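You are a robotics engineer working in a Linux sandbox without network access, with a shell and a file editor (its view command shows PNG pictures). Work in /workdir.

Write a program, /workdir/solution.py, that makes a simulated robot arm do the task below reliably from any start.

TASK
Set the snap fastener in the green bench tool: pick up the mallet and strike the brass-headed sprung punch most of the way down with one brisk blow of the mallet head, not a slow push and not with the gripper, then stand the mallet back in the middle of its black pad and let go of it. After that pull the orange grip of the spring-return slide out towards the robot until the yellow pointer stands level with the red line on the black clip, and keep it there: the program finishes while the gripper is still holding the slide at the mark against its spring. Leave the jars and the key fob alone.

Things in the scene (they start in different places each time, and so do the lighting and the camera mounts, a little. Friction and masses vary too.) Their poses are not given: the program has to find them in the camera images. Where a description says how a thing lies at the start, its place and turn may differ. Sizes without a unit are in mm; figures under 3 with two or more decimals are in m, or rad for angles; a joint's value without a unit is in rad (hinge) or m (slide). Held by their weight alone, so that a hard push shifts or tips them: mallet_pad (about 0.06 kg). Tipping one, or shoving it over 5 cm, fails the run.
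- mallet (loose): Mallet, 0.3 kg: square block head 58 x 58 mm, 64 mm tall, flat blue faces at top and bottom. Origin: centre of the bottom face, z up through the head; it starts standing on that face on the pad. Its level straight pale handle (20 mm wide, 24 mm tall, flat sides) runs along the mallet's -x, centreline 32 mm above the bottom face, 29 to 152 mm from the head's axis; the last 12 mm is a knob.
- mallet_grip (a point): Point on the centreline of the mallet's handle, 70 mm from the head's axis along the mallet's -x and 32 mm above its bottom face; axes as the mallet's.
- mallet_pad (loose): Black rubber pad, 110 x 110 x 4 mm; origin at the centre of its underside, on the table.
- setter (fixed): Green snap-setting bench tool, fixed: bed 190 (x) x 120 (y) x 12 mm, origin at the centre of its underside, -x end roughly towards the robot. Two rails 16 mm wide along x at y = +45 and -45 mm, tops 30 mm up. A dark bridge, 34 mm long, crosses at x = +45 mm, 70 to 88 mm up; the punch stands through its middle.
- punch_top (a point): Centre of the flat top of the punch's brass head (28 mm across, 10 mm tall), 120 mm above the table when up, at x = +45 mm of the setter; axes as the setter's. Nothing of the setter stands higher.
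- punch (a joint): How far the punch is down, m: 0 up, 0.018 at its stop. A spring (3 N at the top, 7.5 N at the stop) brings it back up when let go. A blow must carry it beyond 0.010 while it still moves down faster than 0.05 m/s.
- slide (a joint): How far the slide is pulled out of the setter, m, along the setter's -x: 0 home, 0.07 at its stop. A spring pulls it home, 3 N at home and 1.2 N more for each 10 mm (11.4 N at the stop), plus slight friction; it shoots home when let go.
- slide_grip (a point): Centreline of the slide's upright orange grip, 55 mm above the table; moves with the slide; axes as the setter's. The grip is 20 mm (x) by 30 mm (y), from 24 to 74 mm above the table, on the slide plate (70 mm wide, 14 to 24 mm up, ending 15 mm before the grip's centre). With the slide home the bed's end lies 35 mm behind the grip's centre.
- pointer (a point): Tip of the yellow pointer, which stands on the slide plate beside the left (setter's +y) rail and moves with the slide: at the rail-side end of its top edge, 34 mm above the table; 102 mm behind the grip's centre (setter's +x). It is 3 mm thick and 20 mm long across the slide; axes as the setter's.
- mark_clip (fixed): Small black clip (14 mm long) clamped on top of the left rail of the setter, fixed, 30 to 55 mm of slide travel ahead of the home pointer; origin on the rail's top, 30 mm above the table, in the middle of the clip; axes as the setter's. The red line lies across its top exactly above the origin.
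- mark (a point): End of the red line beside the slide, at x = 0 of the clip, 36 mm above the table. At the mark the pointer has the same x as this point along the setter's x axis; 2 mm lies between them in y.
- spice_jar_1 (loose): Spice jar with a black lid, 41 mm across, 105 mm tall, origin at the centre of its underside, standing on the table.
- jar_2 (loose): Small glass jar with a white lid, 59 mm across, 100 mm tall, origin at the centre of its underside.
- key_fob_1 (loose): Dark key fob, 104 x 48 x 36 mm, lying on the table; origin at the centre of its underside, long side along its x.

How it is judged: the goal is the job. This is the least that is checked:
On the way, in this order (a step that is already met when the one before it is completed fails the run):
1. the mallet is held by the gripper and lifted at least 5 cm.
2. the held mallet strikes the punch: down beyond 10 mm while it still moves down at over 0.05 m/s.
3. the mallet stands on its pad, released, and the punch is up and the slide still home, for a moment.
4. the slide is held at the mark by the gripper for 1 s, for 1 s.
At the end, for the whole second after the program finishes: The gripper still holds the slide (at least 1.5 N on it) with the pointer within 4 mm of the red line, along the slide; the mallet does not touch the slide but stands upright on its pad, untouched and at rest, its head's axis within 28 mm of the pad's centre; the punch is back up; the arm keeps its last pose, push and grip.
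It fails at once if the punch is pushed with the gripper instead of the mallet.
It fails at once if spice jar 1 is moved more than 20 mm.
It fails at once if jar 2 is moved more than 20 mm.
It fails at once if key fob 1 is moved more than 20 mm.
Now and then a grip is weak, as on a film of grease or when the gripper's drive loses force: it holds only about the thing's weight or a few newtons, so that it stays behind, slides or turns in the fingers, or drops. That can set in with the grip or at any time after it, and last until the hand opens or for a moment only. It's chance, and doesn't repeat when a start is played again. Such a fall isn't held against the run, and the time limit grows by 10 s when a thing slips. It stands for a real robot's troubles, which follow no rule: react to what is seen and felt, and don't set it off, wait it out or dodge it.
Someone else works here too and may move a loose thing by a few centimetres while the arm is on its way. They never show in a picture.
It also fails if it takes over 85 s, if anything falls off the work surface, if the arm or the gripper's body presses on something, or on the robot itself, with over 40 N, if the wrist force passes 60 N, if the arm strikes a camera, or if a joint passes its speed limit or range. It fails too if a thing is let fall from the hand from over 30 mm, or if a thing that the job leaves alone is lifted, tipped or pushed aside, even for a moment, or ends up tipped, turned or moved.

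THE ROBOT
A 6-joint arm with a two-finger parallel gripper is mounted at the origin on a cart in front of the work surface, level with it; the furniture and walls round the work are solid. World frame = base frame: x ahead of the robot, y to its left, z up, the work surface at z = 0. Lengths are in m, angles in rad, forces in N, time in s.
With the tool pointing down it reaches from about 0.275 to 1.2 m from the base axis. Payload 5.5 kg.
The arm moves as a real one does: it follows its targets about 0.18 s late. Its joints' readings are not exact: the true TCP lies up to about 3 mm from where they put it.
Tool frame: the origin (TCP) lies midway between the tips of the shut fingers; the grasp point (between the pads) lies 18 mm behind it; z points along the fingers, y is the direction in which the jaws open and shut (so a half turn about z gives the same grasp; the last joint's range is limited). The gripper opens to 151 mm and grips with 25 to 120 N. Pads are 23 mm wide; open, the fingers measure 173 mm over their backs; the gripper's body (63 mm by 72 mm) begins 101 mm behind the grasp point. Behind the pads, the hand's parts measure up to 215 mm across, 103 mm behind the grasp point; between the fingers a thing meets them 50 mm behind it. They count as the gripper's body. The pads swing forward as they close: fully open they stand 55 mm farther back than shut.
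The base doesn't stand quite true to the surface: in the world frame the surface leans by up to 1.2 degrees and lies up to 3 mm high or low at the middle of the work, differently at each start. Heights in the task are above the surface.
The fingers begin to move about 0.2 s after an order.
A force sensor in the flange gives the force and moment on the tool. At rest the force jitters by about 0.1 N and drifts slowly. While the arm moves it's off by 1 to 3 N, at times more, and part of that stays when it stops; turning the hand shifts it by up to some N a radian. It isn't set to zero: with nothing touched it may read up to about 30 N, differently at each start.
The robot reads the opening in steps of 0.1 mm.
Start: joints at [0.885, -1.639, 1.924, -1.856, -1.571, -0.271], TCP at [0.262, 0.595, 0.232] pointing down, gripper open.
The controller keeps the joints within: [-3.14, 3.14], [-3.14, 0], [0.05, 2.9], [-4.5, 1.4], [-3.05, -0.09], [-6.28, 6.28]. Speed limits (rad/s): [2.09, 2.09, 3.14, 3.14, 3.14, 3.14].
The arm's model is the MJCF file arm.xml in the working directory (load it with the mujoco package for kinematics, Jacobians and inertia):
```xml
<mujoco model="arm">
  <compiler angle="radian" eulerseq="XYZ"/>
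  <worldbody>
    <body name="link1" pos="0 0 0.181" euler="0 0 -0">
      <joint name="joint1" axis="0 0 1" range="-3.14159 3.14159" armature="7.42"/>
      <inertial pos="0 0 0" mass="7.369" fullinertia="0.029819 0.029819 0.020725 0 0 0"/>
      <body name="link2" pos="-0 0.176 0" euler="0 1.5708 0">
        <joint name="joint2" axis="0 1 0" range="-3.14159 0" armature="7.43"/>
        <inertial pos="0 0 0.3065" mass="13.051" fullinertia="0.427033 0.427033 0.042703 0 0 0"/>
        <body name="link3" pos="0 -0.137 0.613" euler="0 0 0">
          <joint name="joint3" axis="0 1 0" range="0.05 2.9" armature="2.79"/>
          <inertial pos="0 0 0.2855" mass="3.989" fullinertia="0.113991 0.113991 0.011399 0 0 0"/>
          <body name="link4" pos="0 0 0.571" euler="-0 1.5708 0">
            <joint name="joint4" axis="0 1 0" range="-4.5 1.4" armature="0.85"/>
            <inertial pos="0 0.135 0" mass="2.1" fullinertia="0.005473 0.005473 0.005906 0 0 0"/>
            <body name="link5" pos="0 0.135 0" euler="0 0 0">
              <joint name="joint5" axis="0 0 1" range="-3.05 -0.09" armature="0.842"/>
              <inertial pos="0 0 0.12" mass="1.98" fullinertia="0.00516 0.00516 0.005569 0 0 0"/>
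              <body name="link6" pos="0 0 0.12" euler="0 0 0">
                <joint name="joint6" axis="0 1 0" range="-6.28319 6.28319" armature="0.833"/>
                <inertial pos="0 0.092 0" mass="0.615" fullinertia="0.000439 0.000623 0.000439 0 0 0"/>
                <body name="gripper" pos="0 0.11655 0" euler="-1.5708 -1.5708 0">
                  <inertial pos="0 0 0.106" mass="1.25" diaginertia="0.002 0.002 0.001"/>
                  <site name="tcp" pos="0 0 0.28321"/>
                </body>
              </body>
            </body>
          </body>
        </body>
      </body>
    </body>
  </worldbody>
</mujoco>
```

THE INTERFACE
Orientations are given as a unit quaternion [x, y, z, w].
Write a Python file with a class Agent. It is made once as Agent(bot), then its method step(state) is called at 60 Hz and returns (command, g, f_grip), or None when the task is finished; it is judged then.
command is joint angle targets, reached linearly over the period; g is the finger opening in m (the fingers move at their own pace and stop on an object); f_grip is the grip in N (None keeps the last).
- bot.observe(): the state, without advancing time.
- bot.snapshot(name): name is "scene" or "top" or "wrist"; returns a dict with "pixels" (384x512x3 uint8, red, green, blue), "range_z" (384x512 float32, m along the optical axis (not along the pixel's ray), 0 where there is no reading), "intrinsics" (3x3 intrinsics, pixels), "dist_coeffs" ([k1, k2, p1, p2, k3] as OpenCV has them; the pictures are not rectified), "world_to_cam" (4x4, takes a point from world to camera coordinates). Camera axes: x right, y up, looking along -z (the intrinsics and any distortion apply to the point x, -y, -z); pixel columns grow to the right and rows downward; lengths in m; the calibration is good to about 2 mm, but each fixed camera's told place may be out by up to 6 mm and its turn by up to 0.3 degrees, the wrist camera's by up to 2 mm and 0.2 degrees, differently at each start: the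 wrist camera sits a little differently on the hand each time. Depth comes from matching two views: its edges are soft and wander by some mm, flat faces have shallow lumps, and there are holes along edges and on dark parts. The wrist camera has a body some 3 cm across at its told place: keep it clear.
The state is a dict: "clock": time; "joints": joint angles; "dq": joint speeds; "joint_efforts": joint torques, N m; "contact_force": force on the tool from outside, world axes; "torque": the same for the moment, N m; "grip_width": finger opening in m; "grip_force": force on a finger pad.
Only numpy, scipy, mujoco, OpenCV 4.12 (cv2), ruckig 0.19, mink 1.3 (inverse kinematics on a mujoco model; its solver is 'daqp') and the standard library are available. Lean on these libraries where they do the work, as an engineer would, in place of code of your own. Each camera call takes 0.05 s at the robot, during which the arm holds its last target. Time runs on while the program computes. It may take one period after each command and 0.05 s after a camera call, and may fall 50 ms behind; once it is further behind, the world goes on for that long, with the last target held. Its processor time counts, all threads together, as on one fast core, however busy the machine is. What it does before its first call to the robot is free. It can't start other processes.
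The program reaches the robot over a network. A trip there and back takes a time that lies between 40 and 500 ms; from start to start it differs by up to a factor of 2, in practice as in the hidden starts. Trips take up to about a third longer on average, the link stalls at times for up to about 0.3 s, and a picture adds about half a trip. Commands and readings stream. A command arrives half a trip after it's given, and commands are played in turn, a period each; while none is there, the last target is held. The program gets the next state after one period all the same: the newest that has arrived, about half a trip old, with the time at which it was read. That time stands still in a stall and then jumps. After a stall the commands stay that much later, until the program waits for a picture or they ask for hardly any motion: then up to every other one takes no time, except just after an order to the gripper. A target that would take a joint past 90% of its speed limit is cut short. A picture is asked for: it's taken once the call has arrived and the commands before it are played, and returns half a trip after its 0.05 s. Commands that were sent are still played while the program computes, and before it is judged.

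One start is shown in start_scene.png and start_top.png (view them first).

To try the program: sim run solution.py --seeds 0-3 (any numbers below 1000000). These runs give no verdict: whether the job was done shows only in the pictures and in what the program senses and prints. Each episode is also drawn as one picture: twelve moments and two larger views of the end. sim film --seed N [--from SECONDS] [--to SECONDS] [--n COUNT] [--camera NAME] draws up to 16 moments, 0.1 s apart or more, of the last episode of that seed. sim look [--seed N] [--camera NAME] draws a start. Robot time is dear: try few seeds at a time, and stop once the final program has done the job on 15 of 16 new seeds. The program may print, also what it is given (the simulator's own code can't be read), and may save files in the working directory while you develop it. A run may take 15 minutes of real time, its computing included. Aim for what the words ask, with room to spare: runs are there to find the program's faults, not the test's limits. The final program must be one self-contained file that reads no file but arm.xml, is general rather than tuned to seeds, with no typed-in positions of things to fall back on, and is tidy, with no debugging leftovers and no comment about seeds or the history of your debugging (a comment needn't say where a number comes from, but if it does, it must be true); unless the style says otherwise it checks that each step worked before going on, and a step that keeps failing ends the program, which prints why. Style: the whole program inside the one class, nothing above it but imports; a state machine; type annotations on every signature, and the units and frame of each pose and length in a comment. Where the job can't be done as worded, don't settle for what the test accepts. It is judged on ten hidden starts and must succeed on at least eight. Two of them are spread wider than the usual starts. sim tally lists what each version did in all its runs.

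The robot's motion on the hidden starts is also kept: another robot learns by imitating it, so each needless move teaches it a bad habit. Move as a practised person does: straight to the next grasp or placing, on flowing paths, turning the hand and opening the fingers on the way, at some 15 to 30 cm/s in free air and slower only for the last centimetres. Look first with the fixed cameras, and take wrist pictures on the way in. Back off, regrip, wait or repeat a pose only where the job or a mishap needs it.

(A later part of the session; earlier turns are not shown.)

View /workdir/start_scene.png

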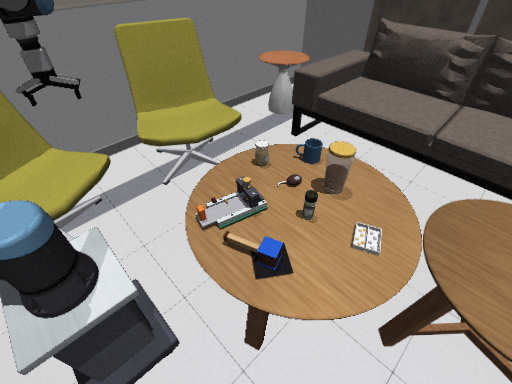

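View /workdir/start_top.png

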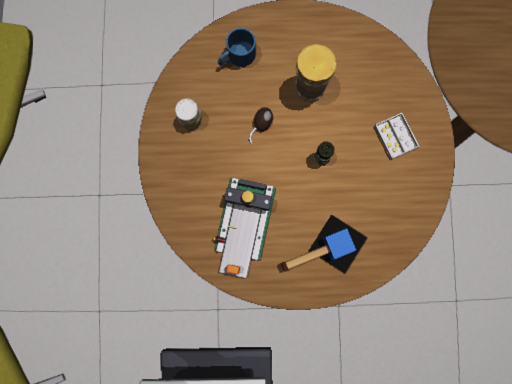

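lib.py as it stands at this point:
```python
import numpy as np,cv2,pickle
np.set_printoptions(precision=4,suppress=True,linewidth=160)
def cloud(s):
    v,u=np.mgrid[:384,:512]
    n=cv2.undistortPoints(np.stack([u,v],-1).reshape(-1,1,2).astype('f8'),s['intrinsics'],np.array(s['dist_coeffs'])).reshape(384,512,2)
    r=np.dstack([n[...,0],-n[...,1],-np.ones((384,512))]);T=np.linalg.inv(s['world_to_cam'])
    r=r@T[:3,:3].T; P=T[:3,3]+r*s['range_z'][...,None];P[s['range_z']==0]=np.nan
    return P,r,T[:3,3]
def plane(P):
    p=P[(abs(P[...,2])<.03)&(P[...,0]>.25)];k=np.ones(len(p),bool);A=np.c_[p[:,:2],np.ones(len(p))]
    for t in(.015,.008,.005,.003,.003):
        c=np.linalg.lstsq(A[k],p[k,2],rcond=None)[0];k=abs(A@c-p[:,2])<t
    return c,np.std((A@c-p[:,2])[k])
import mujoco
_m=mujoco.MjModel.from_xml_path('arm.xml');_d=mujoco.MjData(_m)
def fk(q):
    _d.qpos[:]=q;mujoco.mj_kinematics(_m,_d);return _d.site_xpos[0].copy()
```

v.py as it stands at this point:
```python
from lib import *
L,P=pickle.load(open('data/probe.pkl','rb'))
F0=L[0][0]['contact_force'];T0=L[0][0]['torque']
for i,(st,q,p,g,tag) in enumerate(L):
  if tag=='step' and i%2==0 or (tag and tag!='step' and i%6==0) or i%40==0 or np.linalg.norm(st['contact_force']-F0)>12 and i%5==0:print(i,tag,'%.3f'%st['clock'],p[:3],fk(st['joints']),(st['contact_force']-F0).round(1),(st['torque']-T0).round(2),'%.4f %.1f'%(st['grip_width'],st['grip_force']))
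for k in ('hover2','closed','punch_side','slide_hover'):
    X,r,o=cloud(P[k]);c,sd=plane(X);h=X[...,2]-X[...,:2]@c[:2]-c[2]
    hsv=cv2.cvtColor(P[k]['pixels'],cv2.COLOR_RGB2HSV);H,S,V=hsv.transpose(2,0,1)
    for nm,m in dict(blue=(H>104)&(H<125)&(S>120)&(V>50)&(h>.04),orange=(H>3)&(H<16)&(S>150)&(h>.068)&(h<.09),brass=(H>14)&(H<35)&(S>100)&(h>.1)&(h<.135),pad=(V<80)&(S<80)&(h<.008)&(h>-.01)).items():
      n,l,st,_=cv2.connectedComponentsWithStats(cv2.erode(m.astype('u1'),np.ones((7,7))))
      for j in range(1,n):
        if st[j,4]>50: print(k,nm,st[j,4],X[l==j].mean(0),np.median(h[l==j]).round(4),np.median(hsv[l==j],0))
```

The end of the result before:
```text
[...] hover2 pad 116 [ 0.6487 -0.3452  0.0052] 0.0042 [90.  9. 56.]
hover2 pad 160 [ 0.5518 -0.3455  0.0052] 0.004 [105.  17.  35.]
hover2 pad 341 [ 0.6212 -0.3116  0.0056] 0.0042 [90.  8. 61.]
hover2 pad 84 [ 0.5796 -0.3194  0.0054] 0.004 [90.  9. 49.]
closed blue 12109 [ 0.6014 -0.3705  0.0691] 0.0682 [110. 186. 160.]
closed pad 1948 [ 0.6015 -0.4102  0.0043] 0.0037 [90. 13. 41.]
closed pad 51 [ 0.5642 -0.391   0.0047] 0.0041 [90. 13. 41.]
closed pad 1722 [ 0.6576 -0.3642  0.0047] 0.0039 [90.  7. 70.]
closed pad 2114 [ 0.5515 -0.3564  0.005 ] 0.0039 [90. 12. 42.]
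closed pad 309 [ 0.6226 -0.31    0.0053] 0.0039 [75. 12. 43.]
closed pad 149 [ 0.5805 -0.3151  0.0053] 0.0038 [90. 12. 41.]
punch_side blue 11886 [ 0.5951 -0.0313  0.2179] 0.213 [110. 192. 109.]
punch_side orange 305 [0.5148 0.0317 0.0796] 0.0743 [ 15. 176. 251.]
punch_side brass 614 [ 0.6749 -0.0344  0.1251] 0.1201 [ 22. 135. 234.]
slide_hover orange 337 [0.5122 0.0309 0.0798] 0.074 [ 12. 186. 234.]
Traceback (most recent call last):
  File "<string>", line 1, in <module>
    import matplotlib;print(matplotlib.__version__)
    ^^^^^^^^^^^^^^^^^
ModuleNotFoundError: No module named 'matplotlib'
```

```bash
cd /workdir; cat > v.py <<'E'
from lib import *
from scipy.optimize import least_squares
from scipy.signal import lfilter
L,P=pickle.load(open('data/probe.pkl','rb'))
ck=np.array([l[0]['clock'] for l in L]);print('gaps',[(i,round(x,2)) for i,x in enumerate(np.diff(ck)) if x>.04])
S=[l for l in L if l[4]=='step'][2:]
zc=np.array([l[2][2] for l in S]);z=np.array([fk(l[0]['joints'])[2] for l in S]);t=np.array([l[0]['clock'] for l in S]);t-=t[0];tc=np.arange(len(S))/60
def sim(p,tc,zc,z0):
    T=np.arange(-.1,tc[-1]+1,.001);x=np.interp(T-p[0],tc,zc,left=z0)-z0
    for tau in p[1:]:a=np.exp(-.001/tau);x=lfilter([1-a],[1,-a],x)
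    return T,x+z0
for p0 in([.2,.09],[.2,.08,.03]):
  r=least_squares(lambda p:np.interp(t,*sim(p,tc,zc,.13))-z,p0,diff_step=1e-2,gtol=1e-15);print(r.x,np.std(r.fun))
p=r.x
for apex in(.019,.020,.021,.022):
 for a in(.8,1.,1.2,1.5,2):
  tc=np.arange(-.6,.6,1/60);v=.28;d=apex-np.where(abs(tc)<v/a,a*tc**2/2,v*abs(tc)-v*v/2/a)
  T,x=sim(p,tc+.6,d,d[0]);V=np.gradient(x,T);print(apex,a,'max %.4f v0 %.3f v10 %.3f'%(x.max(),V[np.argmax(x>0)],V[np.argmax(x>.01)]))
for apex in(.019,.020,.021):
 for hold in(.05,.083,.117,.15):
  tc=np.arange(-.6,.6,1/60);v=.3;a=6;u=np.maximum(abs(tc)-hold/2,0);d=apex-np.where(u<v/a,a*u**2/2,v*u-v*v/2/a)
  T,x=sim(p,tc+.6,d,d[0]);V=np.gradient(x,T);print(apex,'hold',hold,'max %.4f v0 %.3f v10 %.3f'%(x.max(),V[np.argmax(x>0)],V[np.argmax(x>.01)]))
E
python v.py
```

```text
gaps [(240, np.float64(0.27)), (360, np.float64(0.27)), (540, np.float64(0.84)), (678, np.float64(0.07)), (780, np.float64(0.27)), (882, np.float64(0.31)), (984, np.float64(0.27)), (1122, np.float64(0.78)), (1260, np.float64(0.51)), (1425, np.float64(0.22))]
[0.2307 0.1048] 0.00031426601350335707
[0.196  0.0865 0.0512] 0.0002048452190470508
0.019 0.8 max 0.0150 v0 0.150 v10 0.088
0.019 1.0 max 0.0141 v0 0.160 v10 0.087
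0.019 1.2 max 0.0132 v0 0.167 v10 0.085
0.019 1.5 max 0.0121 v0 0.173 v10 0.074
0.019 2 max 0.0104 v0 0.177 v10 0.036
0.02 0.8 max 0.0160 v0 0.155 v10 0.096
0.02 1.0 max 0.0151 v0 0.166 v10 0.098
0.02 1.2 max 0.0142 v0 0.173 v10 0.097
0.02 1.5 max 0.0131 v0 0.180 v10 0.091
0.02 2 max 0.0114 v0 0.185 v10 0.069
0.021 0.8 max 0.0170 v0 0.160 v10 0.104
0.021 1.0 max 0.0161 v0 0.170 v10 0.107
0.021 1.2 max 0.0152 v0 0.178 v10 0.108
0.021 1.5 max 0.0141 v0 0.185 v10 0.104
0.021 2 max 0.0124 v0 0.192 v10 0.089
0.022 0.8 max 0.0180 v0 0.164 v10 0.111
0.022 1.0 max 0.0171 v0 0.175 v10 0.115
0.022 1.2 max 0.0162 v0 0.183 v10 0.117
0.022 1.5 max 0.0151 v0 0.190 v10 0.115
0.022 2 max 0.0134 v0 0.198 v10 0.105
0.019 hold 0.05 max 0.0083 v0 0.186 v10 0.000
0.019 hold 0.083 max 0.0108 v0 0.186 v10 0.059
0.019 hold 0.117 max 0.0129 v0 0.186 v10 0.094
0.019 hold 0.15 max 0.0145 v0 0.186 v10 0.095
0.02 hold 0.05 max 0.0093 v0 0.194 v10 0.000
0.02 hold 0.083 max 0.0118 v0 0.193 v10 0.088
0.02 hold 0.117 max 0.0139 v0 0.195 v10 0.105
0.02 hold 0.15 max 0.0155 v0 0.194 v10 0.105
0.021 hold 0.05 max 0.0103 v0 0.202 v10 0.037
0.021 hold 0.083 max 0.0128 v0 0.201 v10 0.106
0.021 hold 0.117 max 0.0149 v0 0.202 v10 0.115
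0.021 hold 0.15 max 0.0165 v0 0.202 v10 0.115
```

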